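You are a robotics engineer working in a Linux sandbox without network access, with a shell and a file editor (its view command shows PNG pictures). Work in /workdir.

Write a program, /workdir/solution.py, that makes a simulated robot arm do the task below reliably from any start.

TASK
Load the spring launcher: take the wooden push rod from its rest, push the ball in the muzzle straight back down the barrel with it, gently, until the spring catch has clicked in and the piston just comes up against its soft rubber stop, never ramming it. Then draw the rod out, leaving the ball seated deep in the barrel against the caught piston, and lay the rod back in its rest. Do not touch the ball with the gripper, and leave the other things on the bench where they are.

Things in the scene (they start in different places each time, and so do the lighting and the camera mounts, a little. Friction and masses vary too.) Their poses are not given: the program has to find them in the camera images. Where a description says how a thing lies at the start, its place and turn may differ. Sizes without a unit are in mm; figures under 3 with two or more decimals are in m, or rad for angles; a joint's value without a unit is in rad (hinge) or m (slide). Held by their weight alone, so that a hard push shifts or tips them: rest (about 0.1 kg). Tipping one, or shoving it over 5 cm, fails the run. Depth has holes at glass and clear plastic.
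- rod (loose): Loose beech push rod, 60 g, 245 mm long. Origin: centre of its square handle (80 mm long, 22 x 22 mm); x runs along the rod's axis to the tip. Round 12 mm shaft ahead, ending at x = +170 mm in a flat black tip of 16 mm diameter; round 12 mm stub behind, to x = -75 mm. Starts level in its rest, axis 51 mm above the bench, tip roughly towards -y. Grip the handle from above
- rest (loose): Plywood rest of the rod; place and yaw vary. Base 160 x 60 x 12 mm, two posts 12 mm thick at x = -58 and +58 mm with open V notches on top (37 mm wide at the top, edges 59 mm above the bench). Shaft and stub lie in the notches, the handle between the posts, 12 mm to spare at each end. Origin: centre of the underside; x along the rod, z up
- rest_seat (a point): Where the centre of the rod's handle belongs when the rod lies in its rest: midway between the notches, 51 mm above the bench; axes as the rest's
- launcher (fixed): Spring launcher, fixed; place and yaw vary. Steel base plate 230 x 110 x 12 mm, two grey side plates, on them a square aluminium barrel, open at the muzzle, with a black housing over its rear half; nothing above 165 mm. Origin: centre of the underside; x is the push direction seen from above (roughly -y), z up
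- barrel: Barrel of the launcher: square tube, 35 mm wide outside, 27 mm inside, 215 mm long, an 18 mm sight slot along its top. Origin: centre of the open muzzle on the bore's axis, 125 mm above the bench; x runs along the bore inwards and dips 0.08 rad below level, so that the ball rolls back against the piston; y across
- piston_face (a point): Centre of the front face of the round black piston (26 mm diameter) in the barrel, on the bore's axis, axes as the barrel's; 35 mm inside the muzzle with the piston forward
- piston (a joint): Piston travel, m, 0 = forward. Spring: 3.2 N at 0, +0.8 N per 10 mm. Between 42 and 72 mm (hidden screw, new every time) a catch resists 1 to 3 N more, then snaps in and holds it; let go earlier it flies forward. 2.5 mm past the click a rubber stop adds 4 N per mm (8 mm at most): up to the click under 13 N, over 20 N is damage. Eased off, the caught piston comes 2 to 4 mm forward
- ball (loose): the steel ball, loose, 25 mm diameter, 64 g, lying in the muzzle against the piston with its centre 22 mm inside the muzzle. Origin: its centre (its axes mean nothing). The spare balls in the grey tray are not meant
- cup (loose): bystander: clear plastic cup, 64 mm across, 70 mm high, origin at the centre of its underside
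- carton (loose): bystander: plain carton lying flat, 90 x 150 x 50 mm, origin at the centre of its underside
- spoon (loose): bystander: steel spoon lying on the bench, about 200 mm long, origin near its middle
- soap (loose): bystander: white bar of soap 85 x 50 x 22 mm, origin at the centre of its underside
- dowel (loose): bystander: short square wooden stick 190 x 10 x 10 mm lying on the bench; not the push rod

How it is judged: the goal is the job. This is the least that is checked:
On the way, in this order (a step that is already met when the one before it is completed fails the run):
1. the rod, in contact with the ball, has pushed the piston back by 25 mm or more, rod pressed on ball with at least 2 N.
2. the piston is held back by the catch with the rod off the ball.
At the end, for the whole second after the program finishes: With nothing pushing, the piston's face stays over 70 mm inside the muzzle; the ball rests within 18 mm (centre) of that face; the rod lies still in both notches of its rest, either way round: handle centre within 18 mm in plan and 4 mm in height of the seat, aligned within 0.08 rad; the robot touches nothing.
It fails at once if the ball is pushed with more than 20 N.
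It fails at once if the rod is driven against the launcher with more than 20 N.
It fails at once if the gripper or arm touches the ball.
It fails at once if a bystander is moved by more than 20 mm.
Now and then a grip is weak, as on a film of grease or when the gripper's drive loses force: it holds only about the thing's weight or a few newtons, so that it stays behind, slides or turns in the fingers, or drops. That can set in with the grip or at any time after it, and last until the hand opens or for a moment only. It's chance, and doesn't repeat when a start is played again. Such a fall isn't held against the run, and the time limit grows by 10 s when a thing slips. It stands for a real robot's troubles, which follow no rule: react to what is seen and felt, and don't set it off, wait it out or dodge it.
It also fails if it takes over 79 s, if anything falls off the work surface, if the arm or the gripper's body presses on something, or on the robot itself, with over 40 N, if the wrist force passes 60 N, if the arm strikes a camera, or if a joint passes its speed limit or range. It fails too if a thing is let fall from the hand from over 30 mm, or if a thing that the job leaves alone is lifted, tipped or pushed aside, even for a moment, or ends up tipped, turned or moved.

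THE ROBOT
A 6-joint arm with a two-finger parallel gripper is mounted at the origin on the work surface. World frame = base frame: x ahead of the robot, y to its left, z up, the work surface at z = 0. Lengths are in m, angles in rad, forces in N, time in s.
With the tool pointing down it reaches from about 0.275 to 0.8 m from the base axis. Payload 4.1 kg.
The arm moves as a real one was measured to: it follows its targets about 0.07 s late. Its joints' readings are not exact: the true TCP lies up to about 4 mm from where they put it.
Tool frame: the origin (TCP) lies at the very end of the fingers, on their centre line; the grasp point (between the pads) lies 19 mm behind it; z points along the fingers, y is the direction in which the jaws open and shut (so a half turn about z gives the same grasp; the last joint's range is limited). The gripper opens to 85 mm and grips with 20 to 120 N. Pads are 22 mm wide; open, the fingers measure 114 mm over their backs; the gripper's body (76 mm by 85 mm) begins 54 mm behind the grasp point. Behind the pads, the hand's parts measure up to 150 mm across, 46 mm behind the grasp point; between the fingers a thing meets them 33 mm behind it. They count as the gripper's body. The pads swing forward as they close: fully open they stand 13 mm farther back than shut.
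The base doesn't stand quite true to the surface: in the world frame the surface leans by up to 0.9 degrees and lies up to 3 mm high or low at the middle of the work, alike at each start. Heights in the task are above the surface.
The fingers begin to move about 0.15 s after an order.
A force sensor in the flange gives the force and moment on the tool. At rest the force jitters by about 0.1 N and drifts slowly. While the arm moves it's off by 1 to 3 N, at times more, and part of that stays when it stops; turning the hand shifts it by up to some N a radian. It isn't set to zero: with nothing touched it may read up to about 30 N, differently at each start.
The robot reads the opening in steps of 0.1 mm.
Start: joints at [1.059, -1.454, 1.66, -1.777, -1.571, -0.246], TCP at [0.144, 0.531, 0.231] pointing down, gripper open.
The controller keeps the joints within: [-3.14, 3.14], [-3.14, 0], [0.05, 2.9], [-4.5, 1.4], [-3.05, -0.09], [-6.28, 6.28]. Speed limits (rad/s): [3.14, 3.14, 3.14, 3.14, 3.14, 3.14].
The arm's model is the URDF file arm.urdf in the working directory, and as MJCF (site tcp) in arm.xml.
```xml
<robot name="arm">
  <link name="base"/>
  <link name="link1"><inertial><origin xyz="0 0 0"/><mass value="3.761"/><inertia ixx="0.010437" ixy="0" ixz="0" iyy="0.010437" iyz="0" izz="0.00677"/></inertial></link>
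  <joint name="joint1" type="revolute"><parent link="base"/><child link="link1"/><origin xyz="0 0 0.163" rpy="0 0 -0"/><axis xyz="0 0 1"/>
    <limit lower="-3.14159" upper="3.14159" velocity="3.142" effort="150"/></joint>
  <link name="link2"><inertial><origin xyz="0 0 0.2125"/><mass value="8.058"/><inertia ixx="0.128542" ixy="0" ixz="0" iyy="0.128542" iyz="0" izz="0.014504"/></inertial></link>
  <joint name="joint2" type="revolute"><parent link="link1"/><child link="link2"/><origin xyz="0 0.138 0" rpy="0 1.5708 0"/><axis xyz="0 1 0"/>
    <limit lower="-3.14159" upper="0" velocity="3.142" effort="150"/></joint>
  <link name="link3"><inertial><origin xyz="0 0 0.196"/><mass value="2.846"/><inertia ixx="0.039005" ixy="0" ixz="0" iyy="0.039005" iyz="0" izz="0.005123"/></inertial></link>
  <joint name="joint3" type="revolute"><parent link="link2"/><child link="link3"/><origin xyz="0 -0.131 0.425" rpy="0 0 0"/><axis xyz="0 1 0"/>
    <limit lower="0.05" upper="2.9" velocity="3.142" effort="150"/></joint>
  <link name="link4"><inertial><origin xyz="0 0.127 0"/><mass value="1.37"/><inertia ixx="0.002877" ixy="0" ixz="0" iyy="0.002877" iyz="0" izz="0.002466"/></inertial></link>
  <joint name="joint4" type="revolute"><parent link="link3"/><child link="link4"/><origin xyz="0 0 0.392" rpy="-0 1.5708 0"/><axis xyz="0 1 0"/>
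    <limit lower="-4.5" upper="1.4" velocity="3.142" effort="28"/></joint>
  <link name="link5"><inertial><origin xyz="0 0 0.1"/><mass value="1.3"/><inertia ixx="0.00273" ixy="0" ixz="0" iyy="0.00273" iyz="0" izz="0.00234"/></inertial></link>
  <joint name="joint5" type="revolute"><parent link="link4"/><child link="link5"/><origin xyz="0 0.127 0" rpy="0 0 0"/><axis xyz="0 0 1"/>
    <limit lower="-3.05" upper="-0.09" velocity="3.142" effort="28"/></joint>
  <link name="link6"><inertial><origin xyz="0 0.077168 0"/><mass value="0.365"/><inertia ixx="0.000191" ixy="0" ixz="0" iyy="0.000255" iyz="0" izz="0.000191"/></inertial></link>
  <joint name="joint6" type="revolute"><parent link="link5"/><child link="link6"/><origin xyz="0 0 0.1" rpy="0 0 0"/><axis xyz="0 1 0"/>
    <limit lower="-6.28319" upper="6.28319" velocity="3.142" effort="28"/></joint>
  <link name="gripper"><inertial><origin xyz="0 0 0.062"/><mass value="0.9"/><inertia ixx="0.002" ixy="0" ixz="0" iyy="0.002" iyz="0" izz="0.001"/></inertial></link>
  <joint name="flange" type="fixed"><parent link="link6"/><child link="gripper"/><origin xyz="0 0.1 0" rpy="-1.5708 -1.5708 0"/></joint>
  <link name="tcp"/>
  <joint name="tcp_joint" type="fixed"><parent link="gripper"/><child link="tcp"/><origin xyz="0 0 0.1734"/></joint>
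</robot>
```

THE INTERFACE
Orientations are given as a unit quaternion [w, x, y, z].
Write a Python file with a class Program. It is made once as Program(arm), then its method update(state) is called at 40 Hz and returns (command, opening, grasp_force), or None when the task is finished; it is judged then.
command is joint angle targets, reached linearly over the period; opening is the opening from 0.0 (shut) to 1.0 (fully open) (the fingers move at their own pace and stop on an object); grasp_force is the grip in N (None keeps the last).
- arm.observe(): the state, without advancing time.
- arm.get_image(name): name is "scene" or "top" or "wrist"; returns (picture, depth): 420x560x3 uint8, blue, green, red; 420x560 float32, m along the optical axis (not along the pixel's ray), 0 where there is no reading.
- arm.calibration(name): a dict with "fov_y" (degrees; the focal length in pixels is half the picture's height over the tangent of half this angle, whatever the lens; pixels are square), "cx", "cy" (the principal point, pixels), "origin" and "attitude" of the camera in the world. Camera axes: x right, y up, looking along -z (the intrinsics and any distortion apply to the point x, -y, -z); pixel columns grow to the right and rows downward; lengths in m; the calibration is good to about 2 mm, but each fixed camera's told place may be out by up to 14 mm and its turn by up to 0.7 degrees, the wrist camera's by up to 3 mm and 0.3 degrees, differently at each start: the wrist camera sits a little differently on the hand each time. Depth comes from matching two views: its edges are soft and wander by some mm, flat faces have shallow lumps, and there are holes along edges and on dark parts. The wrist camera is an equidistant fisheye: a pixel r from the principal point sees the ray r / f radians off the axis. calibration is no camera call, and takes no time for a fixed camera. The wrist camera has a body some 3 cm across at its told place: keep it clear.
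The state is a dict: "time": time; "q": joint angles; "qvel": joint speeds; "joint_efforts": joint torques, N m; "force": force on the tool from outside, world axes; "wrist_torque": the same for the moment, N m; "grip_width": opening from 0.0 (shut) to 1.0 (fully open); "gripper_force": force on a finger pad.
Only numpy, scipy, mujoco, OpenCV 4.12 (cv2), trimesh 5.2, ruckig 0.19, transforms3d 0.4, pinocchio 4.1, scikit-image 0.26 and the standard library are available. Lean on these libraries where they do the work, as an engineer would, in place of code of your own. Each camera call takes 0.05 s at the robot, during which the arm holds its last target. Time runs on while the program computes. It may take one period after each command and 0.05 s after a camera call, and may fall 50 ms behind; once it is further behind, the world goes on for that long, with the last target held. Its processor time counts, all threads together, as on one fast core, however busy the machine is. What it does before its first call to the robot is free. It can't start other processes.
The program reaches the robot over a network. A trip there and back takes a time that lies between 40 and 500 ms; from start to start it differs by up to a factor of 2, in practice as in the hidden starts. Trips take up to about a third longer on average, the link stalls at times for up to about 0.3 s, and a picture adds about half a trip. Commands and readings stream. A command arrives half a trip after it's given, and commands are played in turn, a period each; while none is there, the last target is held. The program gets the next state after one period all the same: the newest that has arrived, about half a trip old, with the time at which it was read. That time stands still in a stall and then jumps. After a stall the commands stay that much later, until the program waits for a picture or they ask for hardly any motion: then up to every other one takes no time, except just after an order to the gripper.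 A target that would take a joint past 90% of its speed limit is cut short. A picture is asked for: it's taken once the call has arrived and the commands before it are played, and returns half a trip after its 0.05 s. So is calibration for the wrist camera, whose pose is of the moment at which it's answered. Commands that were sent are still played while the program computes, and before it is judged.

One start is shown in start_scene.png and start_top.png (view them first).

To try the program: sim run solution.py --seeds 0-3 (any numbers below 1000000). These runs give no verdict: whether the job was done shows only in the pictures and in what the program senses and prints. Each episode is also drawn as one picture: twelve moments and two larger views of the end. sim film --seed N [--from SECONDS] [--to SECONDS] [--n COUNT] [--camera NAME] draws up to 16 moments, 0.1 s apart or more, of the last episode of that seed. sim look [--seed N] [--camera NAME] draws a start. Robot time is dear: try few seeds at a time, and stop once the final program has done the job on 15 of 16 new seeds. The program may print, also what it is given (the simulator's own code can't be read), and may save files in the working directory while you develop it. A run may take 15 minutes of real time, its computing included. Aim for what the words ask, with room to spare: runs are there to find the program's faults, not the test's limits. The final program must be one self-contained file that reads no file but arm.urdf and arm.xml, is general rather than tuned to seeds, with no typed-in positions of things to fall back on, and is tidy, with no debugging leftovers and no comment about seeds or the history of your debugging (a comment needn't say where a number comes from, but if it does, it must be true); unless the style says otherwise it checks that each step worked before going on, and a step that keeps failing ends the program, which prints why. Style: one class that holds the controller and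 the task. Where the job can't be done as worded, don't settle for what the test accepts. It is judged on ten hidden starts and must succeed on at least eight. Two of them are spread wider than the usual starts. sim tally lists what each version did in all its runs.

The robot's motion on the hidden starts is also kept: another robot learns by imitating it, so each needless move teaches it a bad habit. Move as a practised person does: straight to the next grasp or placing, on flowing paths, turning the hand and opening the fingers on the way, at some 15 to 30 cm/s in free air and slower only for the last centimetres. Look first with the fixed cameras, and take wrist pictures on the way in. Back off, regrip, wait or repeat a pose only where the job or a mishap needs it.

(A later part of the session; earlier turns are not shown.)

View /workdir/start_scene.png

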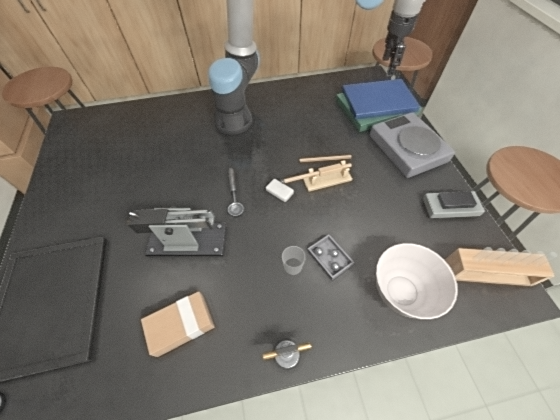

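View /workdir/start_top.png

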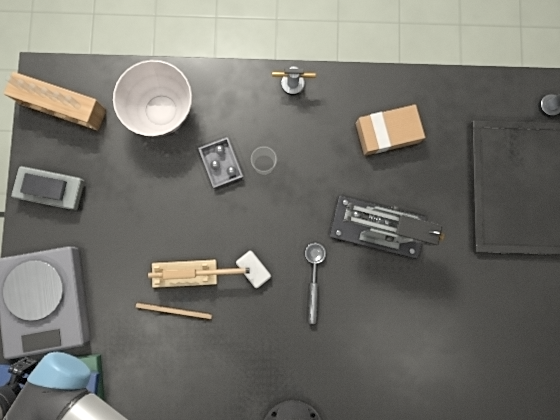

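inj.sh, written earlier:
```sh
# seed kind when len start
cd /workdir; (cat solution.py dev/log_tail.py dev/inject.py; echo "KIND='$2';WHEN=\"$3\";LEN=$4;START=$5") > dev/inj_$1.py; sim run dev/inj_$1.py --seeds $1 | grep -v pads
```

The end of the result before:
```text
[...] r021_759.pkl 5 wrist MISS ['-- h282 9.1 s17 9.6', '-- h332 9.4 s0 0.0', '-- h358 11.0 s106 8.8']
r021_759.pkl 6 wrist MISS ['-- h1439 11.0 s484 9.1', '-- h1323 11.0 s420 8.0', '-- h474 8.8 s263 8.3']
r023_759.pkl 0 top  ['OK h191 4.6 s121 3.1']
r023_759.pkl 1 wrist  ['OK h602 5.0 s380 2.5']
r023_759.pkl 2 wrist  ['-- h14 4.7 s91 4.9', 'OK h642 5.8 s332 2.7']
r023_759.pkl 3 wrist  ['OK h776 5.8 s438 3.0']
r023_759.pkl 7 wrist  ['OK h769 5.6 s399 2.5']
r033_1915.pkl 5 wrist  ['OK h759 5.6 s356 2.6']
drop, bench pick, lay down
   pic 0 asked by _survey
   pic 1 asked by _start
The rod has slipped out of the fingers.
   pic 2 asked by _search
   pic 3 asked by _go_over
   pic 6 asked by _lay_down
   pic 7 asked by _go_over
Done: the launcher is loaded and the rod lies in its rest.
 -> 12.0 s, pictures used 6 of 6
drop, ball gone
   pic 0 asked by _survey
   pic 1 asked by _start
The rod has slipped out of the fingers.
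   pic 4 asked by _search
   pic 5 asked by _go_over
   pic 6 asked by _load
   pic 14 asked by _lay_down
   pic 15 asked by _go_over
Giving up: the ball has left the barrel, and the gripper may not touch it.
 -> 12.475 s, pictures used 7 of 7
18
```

```bash
cd /workdir; sh dev/inj.sh 18 drop "w.endswith('_load/_move') and s.count()>6" 8 0 > /tmp/a &
sleep 3; sh dev/inj.sh 19 weak "'_enter' in w" 2000 21.86 | sed 's/   gf [0-9.]* [0-9.]*//g' > /tmp/b; wait; cat /tmp/a /tmp/b; sim tally | tail -3
```

```text
seed 18: ran (25.73 s, 0.46 s of it while the program computed)
  peaks (forces smoothed over 0.04 s; joint_speed as a share of its limit): {'wrist_N': 10.28, 'joint_speed': 0.46}
  printed:
    /workdir/data/r034_824.pkl
    INJECT 4.4167 _start/_work/_load/_move
    The rod has slipped out of the fingers.
    The catch holds: the bore is clear for 69 mm.
    Done: the launcher is loaded and the rod lies in its rest.
seed 18 drawn, picture: /workdir/pics/film_51_18.png
1 run
seed 19: ran (33.39 s, 0.55 s of it while the program computed)
  peaks (forces smoothed over 0.04 s; joint_speed as a share of its limit): {'wrist_N': 9.99, 'joint_speed': 0.45}
  printed:
    /workdir/data/r034_649.pkl
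    INJECT 7.6833 _start/_work/_load/_push/_enter_muzzle/_advance
    The rod has moved 18 mm and 0.03 rad in the fingers.
    Backing out of the barrel: the rod is slipping in the fingers.
    The catch holds: the bore is clear for 68 mm.
    Done: the launcher is loaded and the rod lies in its rest.
seed 19 drawn, picture: /workdir/pics/film_52_19.png
1 run
version 21, dev/inj_18.py: 1 runs, on seeds 18; peak wrist force 10 N, highest fall 4 mm, largest shift of a thing to be left alone 0 mm
version 22, dev/inj_19.py: 1 runs, on seeds 19; peak wrist force 10 N, highest fall 0 mm, largest shift of a thing to be left alone 0 mm
The program as it stands hasn't run.
```

```bash
cd /workdir; wc -l solution.py; cat solution.py
```

```bash
cd /workdir; sim run solution.py --seeds 200-203 | grep -v drawn
```

```text
958 solution.py
"""Load the spring launcher with the push rod, then lay the rod back in its rest.

Poses are 4x4 matrices, in the world frame unless said otherwise. The hand frame is the
tool frame turned over: origin at the TCP, x towards the wrist camera, z back along the
fingers. Lengths are in m, angles in rad, forces in N, times in s.
"""
from collections import deque
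from itertools import product
from types import SimpleNamespace

import cv2
import mujoco
import numpy as np
from numpy.linalg import inv, norm
from scipy.optimize import least_squares
from scipy.signal import windows
from scipy.spatial.transform import Rotation

# Motion
PERIOD = 0.025
FAST, MEDIUM, SLOW = 0.28, 0.15, 0.06
TURN_RATE = 1.5                 # of the hand and of each joint
EASY_ELBOW = 0.65               # a straighter elbow is too near the end of the arm's reach
BLEND = 0.45                    # time over which a path's corners and ends are rounded
CARRY_HEIGHT = 0.18             # above everything on the bench

# Grip
MAX_OPENING = 0.085
READY_WIDTH = 0.044             # jaw gap for going round the handle
HANDLE_HELD, NOTHING_HELD = 0.018, 0.007    # jaw gaps above / below which this is so
GRIP_FORCE = 60.0
LEANS = np.radians([30, 20, 10, 0])     # the hand leans back, as reach allows, so that its camera sees ahead
GRIP_AT = 0.018                 # along the handle, near the rod's balance point
GRIP_DEPTH = 0.015              # of the rod's axis behind the TCP
MAX_GRIPS, MAX_TRIES = 6, 5

# Things
STUB, WOOD_END, TIP = -0.075, 0.161, 0.170      # along the rod
SEAT_HEIGHT = 0.051
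MUZZLE_HEIGHT, DIP = 0.125, 0.08
BALL_FRONT = 0.0095             # inside the muzzle, with the piston forward
BALL_MISSING = 0.026            # a bore empty this far in shows the piston, not the ball
BALL_CAUGHT = 0.043             # the ball's front is at least this far in once the catch holds
PRELOAD, SPRING_RATE = 3.2, 80.0
CUP_RADIUS, CUP_HEIGHT = 0.032, 0.070

# Push
FLANGE = 0.1734                 # behind the TCP
EXTRA_LEVER = 0.048             # the wrist moment's lever, over the flange's height above the rod's axis
ARM_STIFFNESS = 11500.0
MAX_LAG = 0.3                   # the command leads the measured tip by no more motion than this
FREE_TRAVEL = 0.034             # of the piston: safely short of the earliest rubber stop
MAX_TRAVEL = 0.082
ENTRY_SPEED, FREE_SPEED, FEELING_SPEED, CLICK_SPEED, STOP_SPEED = 0.009, 0.025, 0.010, 0.005, 0.003
CATCH_RISE, CLICK_DIP, STOP_RISE = 0.7, 1.8, 1.0    # sudden changes in the push force
MAX_EXCESS, MAX_SHORTFALL = 4.5, 0.6                # of the push force against the spring's
AT_STOP, SLIPPING = "the piston is at its stop", "the rod is slipping in the fingers"

X, Y, Z, YAW, PITCH = range(5)


def pose(x=0.0, y=0.0, z=0.0, yaw=0.0, pitch=0.0, roll=0.0):
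    matrix = np.eye(4)
    matrix[:3, :3] = Rotation.from_euler("ZYX", [yaw, pitch, roll]).as_matrix()
    matrix[:3, 3] = x, y, z
    return matrix


def coordinates(matrix):
    """Inverse of pose(). Yaw is cut at +y, away from where the rod normally points."""
    yaw, pitch, roll = Rotation.from_matrix(matrix[:3, :3]).as_euler("ZYX")
    return np.r_[matrix[:3, 3], yaw - 2 * np.pi * (yaw > np.pi / 2), pitch, roll]


def pose_along(origin, direction, up):
    """The pose whose x is `direction` and whose z is as near `up` as that allows."""
    forward = direction / norm(direction)
    left = np.cross(up, forward)
    left /= norm(left)
    matrix = np.eye(4)
    matrix[:3] = np.c_[forward, left, np.cross(forward, left), origin]
    return matrix


def part_way(start, end, share, height):
    """The pose that share of the way from `start` to `end`, at the given height."""
    point = (1 - share) * coordinates(start) + share * coordinates(end)
    point[Z] = height
    return pose(*point)


def seen_from(frame, points):
    return (points - frame[:3, 3]) @ frame[:3, :3]


def tip_of(rod):
    return rod[:3, 3] + TIP * rod[:3, 0]


def gripping(rod, along, lean):
    """The hand pose that grips the rod `along` its handle, leaning back from the tip."""
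    return rod @ pose(x=along, pitch=-lean) @ pose(z=-GRIP_DEPTH)


def stub_of(rod):
    return rod[:3, 3] + STUB * rod[:3, 0]


# Shapes, as signed distances of points given in the thing's own frame.

def solid(*excesses):
    """Signed distance to a solid, from how far a point lies beyond each pair of its faces."""
    excess = np.stack(excesses)
    return norm(np.maximum(excess, 0), axis=0) + np.minimum(excess.max(axis=0), 0)


def beyond(value, low, high):
    return np.maximum(low - value, value - high)


def rod_shape(points):
    """The rod's wooden part."""
    x, y, z = points.T
    handle = solid(abs(x) - 0.040, abs(y) - 0.011, abs(z) - 0.011)
    shaft = solid(beyond(x, STUB, WOOD_END), np.hypot(y, z) - 0.006)
    return np.minimum(handle, shaft)


def rest_shape(points):
    x, y, z = abs(points.T[0]), abs(points.T[1]), points.T[2]
    base = solid(x - 0.080, y - 0.030, beyond(z, 0.0, 0.012))
    stem = solid(beyond(x, 0.052, 0.064), y - 0.008, beyond(z, 0.0, 0.044))
    fork = solid(beyond(x, 0.052, 0.064), y - 0.019, beyond(z - 0.8 * y, 0.036, 0.044))
    return np.minimum(base, np.minimum(stem, fork))


def barrel_shape(points):
    x, y, z = points.T
    tube = solid(beyond(x, 0.0, 0.215), abs(y) - 0.0175, abs(z) - 0.0175)
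    collar = solid(beyond(x, 0.0, 0.008), abs(y) - 0.0215, abs(z) - 0.0215)
    bore = solid(abs(y) - 0.0135, abs(z) - 0.0135)
    slot = solid(abs(y) - 0.009, -z)
    return np.maximum(np.minimum(tube, collar), -np.minimum(bore, slot))


def hand_shape(points, width):
    """The room the hand needs: the fingers with the gap between them, knuckles, body and camera."""
    x, y, z = points.T
    fingers = solid(abs(x) - 0.012, abs(y) - width / 2 - 0.013, beyond(z, 0.0, 0.06))
    knuckles = solid(abs(x) - 0.020, abs(y) - width / 2 - 0.038, beyond(z, 0.045, 0.12))
    body = solid(abs(x) - 0.040, abs(y) - 0.045, beyond(z, 0.07, 0.3))
    camera = solid(beyond(x, 0.0, 0.09), abs(y) - 0.04, beyond(z, 0.12, 0.17))
    return np.minimum.reduce([fingers, knuckles, body, camera])


# Fitting shapes to points.

def thinned(points, spacing):
    """One point per cube of the given size."""
    cells = np.floor(points / spacing).astype(np.int64) @ [1, 1 << 20, 1 << 40]
    return points[np.unique(cells, return_index=True)[1]]


def scan(shape, points, guess, reach, step, tolerance):
    """Try a grid of shifts within `reach` (x, y) of a pose; return the best and its misfit."""
    shifts = np.array(list(product(*(np.arange(-r, r + step / 2, step) for r in (*reach, 0.0)))))
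    shifted = seen_from(guess, points) - shifts[:, None]
    distance = shape(shifted.reshape(-1, 3)).reshape(len(shifts), -1)
    misfit = (np.minimum(abs(distance), tolerance) ** 2).mean(axis=1)
    return guess @ pose(*shifts[misfit.argmin()]), misfit.min()


def fit(shape, points, guess, free, tolerance):
    """Refine the `free` coordinates of a shape's pose, ignoring stray points."""
    local = seen_from(guess, points)
    select = np.eye(6)[free] * [1, 1, 1, 10, 10, 10]

    def softened(change):
        return np.arctan(shape(seen_from(pose(*change @ select), local)) / tolerance)

    result = least_squares(softened, np.zeros(len(free)), x_scale=0.003, ftol=1e-4, max_nfev=20)
    return guess @ pose(*result.x @ select)


def centred(points, guess, paired=False):
    """Move a pose sideways onto the middle of a strip of points, or of a pair of strips."""
    x, y, _ = seen_from(guess, points).T
    terms = np.c_[np.ones(len(x)), x, np.sign(y) * paired]
    offset, slope, _ = np.linalg.lstsq(terms, y, rcond=None)[0]
    return guess @ pose(y=offset, yaw=slope)


def plan_view(points):
    """A map of the 5 mm cells that points within 1 m of the base occupy, and each point's cell."""
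    cells = tuple(np.clip((points[:, :2] + 1) / 0.005, 0, 399).astype(int).T)
    occupied = np.zeros((400, 400), np.uint8)
    occupied[cells] = 1
    return occupied, cells


def disc(cells):
    return cv2.getStructuringElement(cv2.MORPH_ELLIPSE, (cells, cells))


def fit_bench(points):
    """The plane z = a x + b y + c that most of the points near z = 0 lie in."""
    points = points[abs(points[:, 2]) < 0.04]
    if len(points) < 200:
        raise RuntimeError("the bench is not in the picture")
    terms = np.c_[points[:, :2], np.ones(len(points))]
    plane = np.array([0, 0, np.median(points[:, 2])])
    for band in (0.012, 0.008, 0.005, 0.003, 0.003):
        near = abs(terms @ plane - points[:, 2]) < band
        plane = np.linalg.lstsq(terms[near], points[near, 2], rcond=None)[0]
    return plane


def slender_lines(points, count):
    """Centre and direction of the most stick-like runs of points, best first."""
    points = thinned(points, 0.004)
    if len(points) < 30:
        return
    first, second = points[np.random.default_rng(0).integers(len(points), size=(2, 4000))]
    length = norm(second - first, axis=1)
    usable = np.flatnonzero((length > 0.05) & (length < 0.22))[:len(points) // 2 + 100]
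    middle, axis = (first + second)[usable] / 2, (second - first)[usable] / length[usable, None]
    along = points @ axis.T - (middle * axis).sum(axis=1)
    away = (points ** 2).sum(axis=1)[:, None] - 2 * points @ middle.T + (middle ** 2).sum(axis=1) - along ** 2
    core = (abs(along) < 0.16) & (away < 0.011 ** 2)
    crowd = (abs(along) < 0.16) & (away > 0.018 ** 2) & (away < 0.03 ** 2)
    score = core.sum(axis=0) - crowd.sum(axis=0)
    for _ in range(count):
        if score.max(initial=0) < 25:
            return
        members = core[:, score.argmax()]
        centre = points[members].mean(axis=0)
        yield centre, np.linalg.svd(points[members] - centre, full_matrices=False)[2][0]
        score[core[members].sum(axis=0) > 0.4 * core.sum(axis=0)] = 0


def fit_rod(points, centre, directions, up, noise):
    """Fit the rod to wooden points along a line; return its pose and the points round it."""
    x, y, z = seen_from(pose_along(centre, directions[0], up), points).T
    near = thinned(points[(abs(x) < 0.2) & (np.hypot(y, z) < 0.02)], 0.002)
    fits = []
    for direction in directions:
        rod = pose_along(centre, direction, up) @ pose(x=-0.04, z=-0.006)
        for reach, step, tolerance in ((0.1, 0.005, 0.006), (0.02, 0.001, 2.5 * noise)):
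            rod, misfit = scan(rod_shape, near[::3], rod, (reach, 0.0), step, tolerance)
            rod = fit(rod_shape, near[::2], rod, [X, Y, Z, YAW, PITCH], tolerance / 1.5)
        fits.append((misfit, rod))
    rod = min(fits, key=lambda entry: entry[0])[1]
    x, y, z = seen_from(rod, near).T
    clear_of_posts = abs(abs(x) - 0.058) > 0.016
    rod = centred(near[(z > 0) & (abs(y) < np.where(abs(x) < 0.04, 0.015, 0.009)) & clear_of_posts], rod)
    handle_top = x[(abs(x - 0.025) < 0.022) & (abs(y) < 0.006) & (z > 0.0085)]
    if len(handle_top) > 40:        # soft edges end the handle's top 1 mm short
        rod = rod @ pose(x=np.clip(np.percentile(handle_top, 98) - 0.039, -0.005, 0.005))
    return pose_along(rod[:3, 3], rod[:3, 0], up), near


def looks_like_rod(points, noise):
    """Whether points in a fitted rod's frame show a handle and a shaft, each of the right width."""
    x, y, z = points.T
    handle = y[(abs(x) < 0.038) & (z > 0.002)]
    shaft = y[(x > 0.07) & (x < WOOD_END) & (z > -0.003)]
    return (len(handle) > 80 and 0.0035 < handle.std() < 0.0078
            and len(shaft) > 30 and shaft.std() < 0.0036 + 0.75 * noise)


class Program:
    """The task is written as generators that yield once per control period."""

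    def __init__(self, arm):
        self.model = mujoco.MjModel.from_xml_path("arm.xml")
        self.data = mujoco.MjData(self.model)
        self.arm = arm
        self.state = arm.observe()
        self.q = self.previous_q = np.array(self.state["q"])
        self.recent_q = deque([self.q], maxlen=10)
        self.opening = READY_WIDTH / MAX_OPENING
        self.cameras = {name: self._calibrate(name) for name in ("top", "scene", "wrist")}
        self.bench = np.zeros(3)        # its plane, as fit_bench() gives it
        self.barrel = self.rest = self.obstacles = None
        self.hold = None                # the rod's pose in the hand frame, while it is held
        self.lean = LEANS[0]
        self.loaded = self.ball_lost = self.has_dropped = self.seen_empty = False
        self.grips = self.tries = 0
        self.steps = self._start()

    def update(self, state):
        self.state = state
        self.recent_q.append(state["q"])
        if self.hold is not None and (self._width() < NOTHING_HELD or self.seen_empty):
            self.steps = self._after_drop()
        q = self.q
        try:
            next(self.steps)
        except StopIteration:
            return None
        except RuntimeError as reason:
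            print(f"Giving up: {reason}.")
            return None
        self.previous_q = q
        return self.q, self.opening, GRIP_FORCE

    # ---- The task

    def _start(self):
        rough = self._survey()
        self.lean = self._choose_lean(rough)
        yield from self._move((self._hover_pose(rough), FAST))
        view = self._look("wrist")
        self._centre_camera(view)
        rod = self._find_rod(view, heading=rough[:3, 0])
        if rod is None:
            raise RuntimeError("the rod is not where the fixed cameras showed it")
        correction = rod[:3, 3] - rough[:3, 3]      # the fixed camera errs alike for all things
        self.barrel[:3, 3] += correction
        self.obstacles += correction
        self.rest = self._upright(rod, 0.0)
        self._locate_rest(view, rod, [X])
        yield from self._work(rod, view)

    def _work(self, rod, view):
        """From above the rod: use it and lay it down, until launcher and rod are both right."""
        while not ((self.loaded or self.ball_lost) and self._is_seated(rod)):
            if (yield from self._pick_up(rod, view)):
                if not (self.loaded or self.ball_lost) and self._hold_is_usable():
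                    yield from self._load()
                rod = yield from self._lay_down()
            yield from self._let_go()
            rod, view = yield from self._go_over(rod)
        if self.ball_lost:
            raise RuntimeError("the ball has left the barrel, and the gripper may not touch it")
        print("Done: the launcher is loaded and the rod lies in its rest.")

    def _after_drop(self):
        print("The rod has slipped out of the fingers.")
        lost_at = self._hand(self.recent_q[0]) @ self.hold
        self.hold, self.seen_empty = None, False
        self.opening = READY_WIDTH / MAX_OPENING
        yield from self._brake()
        if norm((lost_at - self.rest)[:2, 3]) < 0.06 and self._height(lost_at[:3, 3]) < 0.15:
            rod = self.rest @ pose(z=SEAT_HEIGHT)
        else:
            rod = yield from self._search(lost_at)
        rod, view = yield from self._go_over(rod)
        yield from self._work(rod, view)
< truncated lines 351-683 >
...ef _grip_place(self):
        """How far along the rod the fingers' centre line crosses it."""
        return -self.hold[X, 3] / self.hold[X, 0]

    def _hold_is_usable(self):
        return (self._width() > HANDLE_HELD and self.state["gripper_force"] > GRIP_FORCE / 3
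                and -0.03 < self._grip_place() < 0.033 and -0.1 < coordinates(self.hold)[PITCH] < self.lean + 0.12)

    def _is_seated(self, rod):
        x, y, z = seen_from(self.rest, rod[:3, 3])
        return (abs(x) < 0.014 and abs(y) < 0.005 and abs(z - SEAT_HEIGHT) < 0.003
                and norm(np.cross(rod[:3, 0], self.rest[:3, 0])) < 0.05)

    # ---- Perception

    def _calibrate(self, name):
        """A camera's pixel rays and its pose, in the hand frame for the wrist camera."""
        told = self.arm.calibration(name)
        focal = 210 / np.tan(np.radians(told["fov_y"]) / 2)
        row, column = np.mgrid[:420, :560].astype(np.float32)
        right, up = (column - told["cx"]) / focal, (told["cy"] - row) / focal
        eye = pose(*told["origin"])
        eye[:3, :3] = Rotation.from_quat(told["attitude"], scalar_first=True).as_matrix()
        if name == "wrist":
            angle = np.maximum(np.hypot(right, up), 1e-6)
            right, up = right * np.tan(angle) / angle, up * np.tan(angle) / angle
            eye = inv(self._hand(self.state["q"])) @ eye
        return SimpleNamespace(rays=np.dstack([right, up, -np.ones_like(up)]), pose=eye)

    def _look(self, name):
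        """Take a picture: world points, their heights over the bench, and which are wood."""
        camera, on_hand = self.cameras[name], name == "wrist"
        picture, depth = self.arm.get_image(name)
        self.state = self.arm.observe()
        hand = self._hand(self.state["q"])
        eye = hand @ camera.pose if on_hand else camera.pose
        valid = depth > 0
        points = (camera.rays[valid] * depth[valid, None]) @ eye[:3, :3].T + eye[:3, 3]
        bench = fit_bench(points[::23])
        height = points[:, 2] - points[:, :2] @ bench[:2] - bench[2]
        blue, green, red = picture[valid].astype(np.float32).T
        wood = (red - blue > 0.06 * (red + green + blue + 30)) & (red > 50)
        if self.barrel is not None:     # its bright metal can mirror wooden walls
            wood[wood] = barrel_shape(seen_from(self.barrel, points[wood])) > 0.003
        if on_hand:
            self.bench = bench
            step = cv2.morphologyEx(depth, cv2.MORPH_GRADIENT, np.ones((3, 3), np.uint8))
            keep = (step < 0.025 * depth)[valid]
        else:
            points[:, 2] = height + points[:, :2] @ self.bench[:2] + self.bench[2]
            keep = norm(points[:, :2], axis=1) < 1.0
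        return SimpleNamespace(points=points[keep], height=height[keep], wood=wood[keep], unfiltered=points,
                               holes=~valid, rays=camera.rays, eye=eye, hand=hand, noise=0.001 if on_hand else 0.003)

    def _centre_camera(self, view):
        """Correct the wrist camera's sideways place: the pads' faces must be symmetric."""
        x, y, z = seen_from(view.hand, view.unfiltered).T
        faces = []
        for side in (1, -1):
            across = y[(abs(x) < 0.008) & (abs(z - 0.024) < 0.012) & (abs(side * y - self._width() / 2) < 0.006)]
            if len(across) < 30:
                return
            crowding = (abs(across - across[:, None]) < 0.0006).sum(axis=1)
            faces.append(across[crowding.argmax()])
        error = np.mean(faces)
        self.cameras["wrist"].pose[Y, 3] -= error
        view.points -= error * view.hand[:3, 1]

    def _up(self):
        normal = np.r_[-self.bench[:2], 1.0]
        return normal / norm(normal)

    def _height(self, point):
        return point[2] - self.bench @ [point[0], point[1], 1.0]

    def _upright(self, frame, height):
        """A pose with the place and heading of `frame`, square to the bench and `height` above it."""
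        up, place, heading = self._up(), frame[:3, 3], frame[:3, 0]
        return pose_along(place + up * (height - self._height(place)), heading - up * (up @ heading), up)

    def _survey(self):
        """Find the barrel, the rod and all tall things roughly, with a fixed camera. Returns the rod's pose."""
        for name in ("top", "scene"):
            view = self._look(name)
            self.barrel = self._find_barrel(view)
            rod = self._find_rod(view, heading=np.array([0, -1, 0]))
            if self.barrel is not None and rod is not None:
                rod = self._upright(rod, SEAT_HEIGHT)
                tall = thinned(view.points[(view.height > 0.035) & (view.height < 0.17)], 0.005)
                tall = tall[rod_shape(seen_from(rod, tall)) > 0.03]
                self.obstacles = np.vstack([tall, *self._find_clear_things(view)])
                return rod
        raise RuntimeError("the fixed cameras do not show both the launcher and the rod")

    def _find_clear_things(self, view):
        """Points round whatever leaves a thick, cup-sized hole in the depth picture."""
        holes = view.holes.astype(np.uint8)
        _, labels, boxes, _ = cv2.connectedComponentsWithStats(holes)
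        thick = np.bincount(labels[cv2.erode(holes, np.ones((3, 3), np.uint8)) > 0], minlength=len(boxes))
        outline = np.array([[CUP_RADIUS * np.cos(angle), CUP_RADIUS * np.sin(angle), level * CUP_HEIGHT]
                            for angle in np.linspace(0, 2 * np.pi, 50) for level in np.linspace(-0.5, 0.5, 8)])
        for left, top, width, height, _ in boxes[thick > 50]:
            if 18 < min(width, height) and max(width, height) < 45:
                ray = view.eye[:3, :3] @ view.rays[top + height // 2, left + width // 2]
                yield outline + view.eye[:3, 3] + ray * (CUP_HEIGHT / 2 - view.eye[Z, 3]) / ray[Z]

    def _find_barrel(self, view):
        """The barrel is the long, narrow thing at its height; the muzzle is its +y end."""
        points = view.points[(view.height > 0.118) & (view.height < 0.17)]
        occupied, cells = plan_view(points)
        labels = cv2.connectedComponents(cv2.dilate(occupied, disc(2)))[1][cells]
        for label in np.argsort(-np.bincount(labels)):
            blob = thinned(points[labels == label] * [1, 1, 0], 0.005)
            if len(blob) < 150:
                continue
            axis = np.linalg.svd(blob - blob.mean(axis=0), full_matrices=False)[2][0]
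            frame = pose_along(blob.mean(axis=0), -axis * np.sign(axis[1]), [0, 0, 1])
            low, high = np.percentile(seen_from(frame, blob), [0.5, 99.5], axis=0)
            if 0.19 < high[X] - low[X] < 0.27 and high[Y] - low[Y] < 0.1:
                return self._upright(frame @ pose(x=low[X]), MUZZLE_HEIGHT) @ pose(pitch=DIP)
        return None

    def _locate_barrel(self, view):
        """Measure the barrel: depth and height from its shape, side and yaw from its two top rails.

        Returns whether both rails were seen well enough to aim by.
        """
        barrel = self._upright(self.barrel, MUZZLE_HEIGHT) @ pose(pitch=DIP)
        rod = view.hand @ self.hold
        points = view.points[(view.height > 0.1) & (view.height < 0.152)]
        x, y, _ = seen_from(barrel, points).T
        points = thinned(points[(x > -0.04) & (x < 0.13) & (abs(y) < 0.06)], 0.0015)
        points = points[rod_shape(seen_from(rod, points)) > 0.012]
        if len(points) < 200:
            raise RuntimeError("the muzzle is not where the fixed cameras showed it")
        self.barrel, _ = scan(barrel_shape, points[::10], barrel, (0.03, 0.03), 0.003, 0.003)
        for tolerance in (0.003, 0.002, 0.001, 0.001):
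            near = points[abs(barrel_shape(seen_from(self.barrel, points))) < 2.5 * tolerance]
            self.barrel = fit(barrel_shape, near, self.barrel, [X, Z], tolerance)
            x, y, z = seen_from(self.barrel, points).T
            rails = (abs(x - 0.06) < 0.046) & (abs(abs(y) - 0.013) < 0.006 + tolerance) & (abs(z - 0.0175) < 0.002)
            fewer, more = sorted([(y[rails] > 0).sum(), (y[rails] < 0).sum()])
            if fewer < 30:
                return False
            self.barrel = centred(points[rails], self.barrel, paired=True)
        return fewer > more / 2 and abs(self._height(self.barrel[:3, 3]) - MUZZLE_HEIGHT) < 0.003

    def _ball_front(self, view):
        """How far in the first thing in the bore is, as seen through the sight slot."""
        x, y, z = seen_from(self.barrel, view.points).T
        in_bore = np.sort(x[(x > 0.004) & (abs(y) < 0.005) & (z > -0.006) & (z < 0.014)])
        return in_bore[15] if len(in_bore) > 15 else np.inf

    def _locate_rest(self, view, rod, free):
        """Measure the `free` coordinates of the rest, and take them over if it has clearly moved."""
        rest = self._upright(self.rest, 0.0)
        reach, turns, enough = (0.03, np.linspace(-0.3, 0.3, 7), 800) if YAW in free else (0.015, [0.0], 150)
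        points = thinned(view.points[view.wood & (view.height > 0.008) & (view.height < 0.062)], 0.002)
        points = points[(rod_shape(seen_from(rod, points)) > 0.003) & (rest_shape(seen_from(rest, points)) < reach)]
        if len(points) < enough:
            return
        rest, _ = min((scan(rest_shape, points[::len(points) // 150], rest @ pose(yaw=turn),
                            (reach, reach * (Y in free)), reach / 6, 0.004) for turn in turns),
                      key=lambda entry: entry[1])
        rest = fit(rest_shape, points, rest, free, 0.002)
        x, y, _, yaw, _, _ = coordinates(inv(self.rest) @ rest)
        if np.hypot(x, y) > 0.003 or abs(yaw) > 0.04:
            self.rest = rest

    def _find_rod(self, view, heading=None):
        """The pose of the loose rod, or None. Other wooden things lack its handle or its shaft.

        It is sought first without broad things and low ones, such as the carton and the rest's base.
        """
        wood = view.wood & (view.height > 0.004) & (view.height < 0.17)
        # Glare from bright wood tints the fingers.
        wood[wood] = hand_shape(seen_from(view.hand, view.points[wood]), self._width()) > 0.005
        points, height = view.points[wood], view.height[wood]
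        raised = height > 0.03
        broad = cv2.morphologyEx(plan_view(points[raised & (height < 0.058)])[0], cv2.MORPH_CLOSE, disc(7))
        broad = cv2.dilate(cv2.erode(broad, disc(11)), disc(17))
        narrow = broad[plan_view(points)[1]] == 0
        for points in (points[narrow & raised], points[narrow], points[raised]):
            for centre, axis in slender_lines(points, count=4):
                directions = [axis, -axis] if heading is None else [axis * np.sign(axis @ heading)]
                rod, near = fit_rod(points, centre, directions, self._up(), view.noise)
                if self._height(rod[:3, 3]) > 0.006 and looks_like_rod(seen_from(rod, near), view.noise):
                    return rod
        return None

    def _check_hold(self, view):
        """Measure the rod in the fingers. Returns whether it has stayed put and can be pushed with."""
        expected, up = self.hold, np.array([0, 0, 1])
        points = seen_from(view.hand, view.points)
        x, y, z = points.T
        between_pads = (abs(x) < 0.02) & (abs(y) < 0.005) & (z > 0) & (z < 0.042)
        if between_pads.sum() < 20:
            self.seen_empty = True
            return False
        points = points[view.wood & (view.height > 0.065) & (abs(y) < 0.016) & (norm(points, axis=1) < 0.23)]
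        line = next(slender_lines(points, count=1), None)
        if line is None:
            return False
        centre, axis = line
        rod, near = fit_rod(points, centre, [axis * np.sign(axis @ expected[:3, 0])], up, view.noise)
        if self._width() < HANDLE_HELD:
            rod = rod @ pose(x=np.percentile(seen_from(rod, near)[:, X], 99.5) - WOOD_END)
        side = (rod @ pose(x=0.12))[Y, 3]       # the pads keep the rod square to them
        self.hold = pose(rod[X, 3], side, rod[Z, 3], pitch=coordinates(rod)[PITCH])
        x, _, z, _, pitch, _ = coordinates(inv(expected) @ self.hold)
        if np.hypot(x, z) > 0.005 or abs(pitch) > 0.06:
            print(f"The rod has moved {1000 * np.hypot(x, z):.0f} mm and {abs(pitch):.2f} rad in the fingers.")
            return False
        return self._hold_is_usable()

    # ---- Motion

    def _hand(self, q):
        self.data.qpos[:] = q
        mujoco.mj_kinematics(self.model, self.data)
        matrix = np.eye(4)
        matrix[:3] = np.c_[self.data.site_xmat[0].reshape(3, 3) * [1, -1, -1], self.data.site_xpos[0]]
        return matrix

    def _width(self):
        return self.state["grip_width"] * MAX_OPENING

    def _solve(self, target, q):
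        """Joint angles for a hand pose, found from `q`; None if it is out of reach."""
        q, jacobian = q.copy(), np.zeros((6, 6))
        low, high = self.model.jnt_range.T
        for _ in range(30):
            hand = self._hand(q)
            turn = Rotation.from_matrix(target[:3, :3] @ hand[:3, :3].T).as_rotvec()
            error = np.r_[target[:3, 3] - hand[:3, 3], turn]
            if norm(error) < 1e-6:
                return q
            mujoco.mj_comPos(self.model, self.data)
            mujoco.mj_jacSite(self.model, self.data, jacobian[:3], jacobian[3:], 0)
            step = np.linalg.solve(jacobian, error)
            q = np.clip(q + step / max(abs(step).max() / 0.4, 1.0), low + 0.05, high - 0.05)
        return None

    def _elbow(self, target):
        """How far the elbow is bent at a hand pose: 0 if that is out of reach."""
        q = self._solve(target, self.q)
        return 0.0 if q is None else q[2]

    def _reach(self, target, q):
        q = self._solve(target, q)
        if q is None:
            raise RuntimeError("the arm cannot reach where it has to go")
        return q

    def _move(self, *legs):
        """Flow through legs of (hand pose, speed) and come to rest at the last."""
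        knots, times, q = [coordinates(self._hand(self.q))], [0.0], self.q
        for target, speed in legs:
            knots.append(coordinates(target))
            change = knots[-1] - knots[-2]
            q, last_q = self._reach(target, q), q
            turn = max(norm(change[3:]), abs(q - last_q)[:5].max())
            times.append(times[-1] + max(norm(change[:3]) / speed, turn / TURN_RATE, 1e-3))
        window = windows.hann(round(BLEND / PERIOD))[1:-1]
        ticks = np.arange(2 - len(window), np.ceil(times[-1] / PERIOD) + len(window)) * PERIOD
        path = [np.convolve(np.interp(ticks, times, values), window / window.sum(), "valid")
                for values in np.transpose(knots)]
        for point in np.transpose(path):
            self.q = self._reach(pose(*point), self.q)
            yield

    def _brake(self):
        """Run the present motion out smoothly."""
        step = self.q - self.previous_q
        for share in np.linspace(1, 0, 9)[1:]:
            self.q = self.q + share * step
            yield
```

```text
seed 200: ran (20.95 s, 0.32 s of it while the program computed)
  peaks (forces smoothed over 0.04 s; joint_speed as a share of its limit): {'wrist_N': 9.83, 'joint_speed': 0.44}
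  printed:
    The catch holds: the bore is clear for 63 mm.
    Done: the launcher is loaded and the rod lies in its rest.
seed 201: ran (21.42 s, 0.31 s of it while the program computed)
  peaks (forces smoothed over 0.04 s; joint_speed as a share of its limit): {'wrist_N': 10.37, 'joint_speed': 0.45}
  printed:
    The catch holds: the bore is clear for 68 mm.
    Done: the launcher is loaded and the rod lies in its rest.
seed 202: ran (23.29 s, 0.24 s of it while the program computed)
  peaks (forces smoothed over 0.04 s; joint_speed as a share of its limit): {'wrist_N': 9.33, 'joint_speed': 0.44}
  printed:
    The catch holds: the bore is clear for 85 mm.
    Done: the launcher is loaded and the rod lies in its rest.
seed 203: ran (22.31 s, 0.3 s of it while the program computed)
  peaks (forces smoothed over 0.04 s; joint_speed as a share of its limit): {'wrist_N': 9.55, 'joint_speed': 0.44}
  printed:
    The catch holds: the bore is clear for 66 mm.
    Done: the launcher is loaded and the rod lies in its rest.
4 run
```

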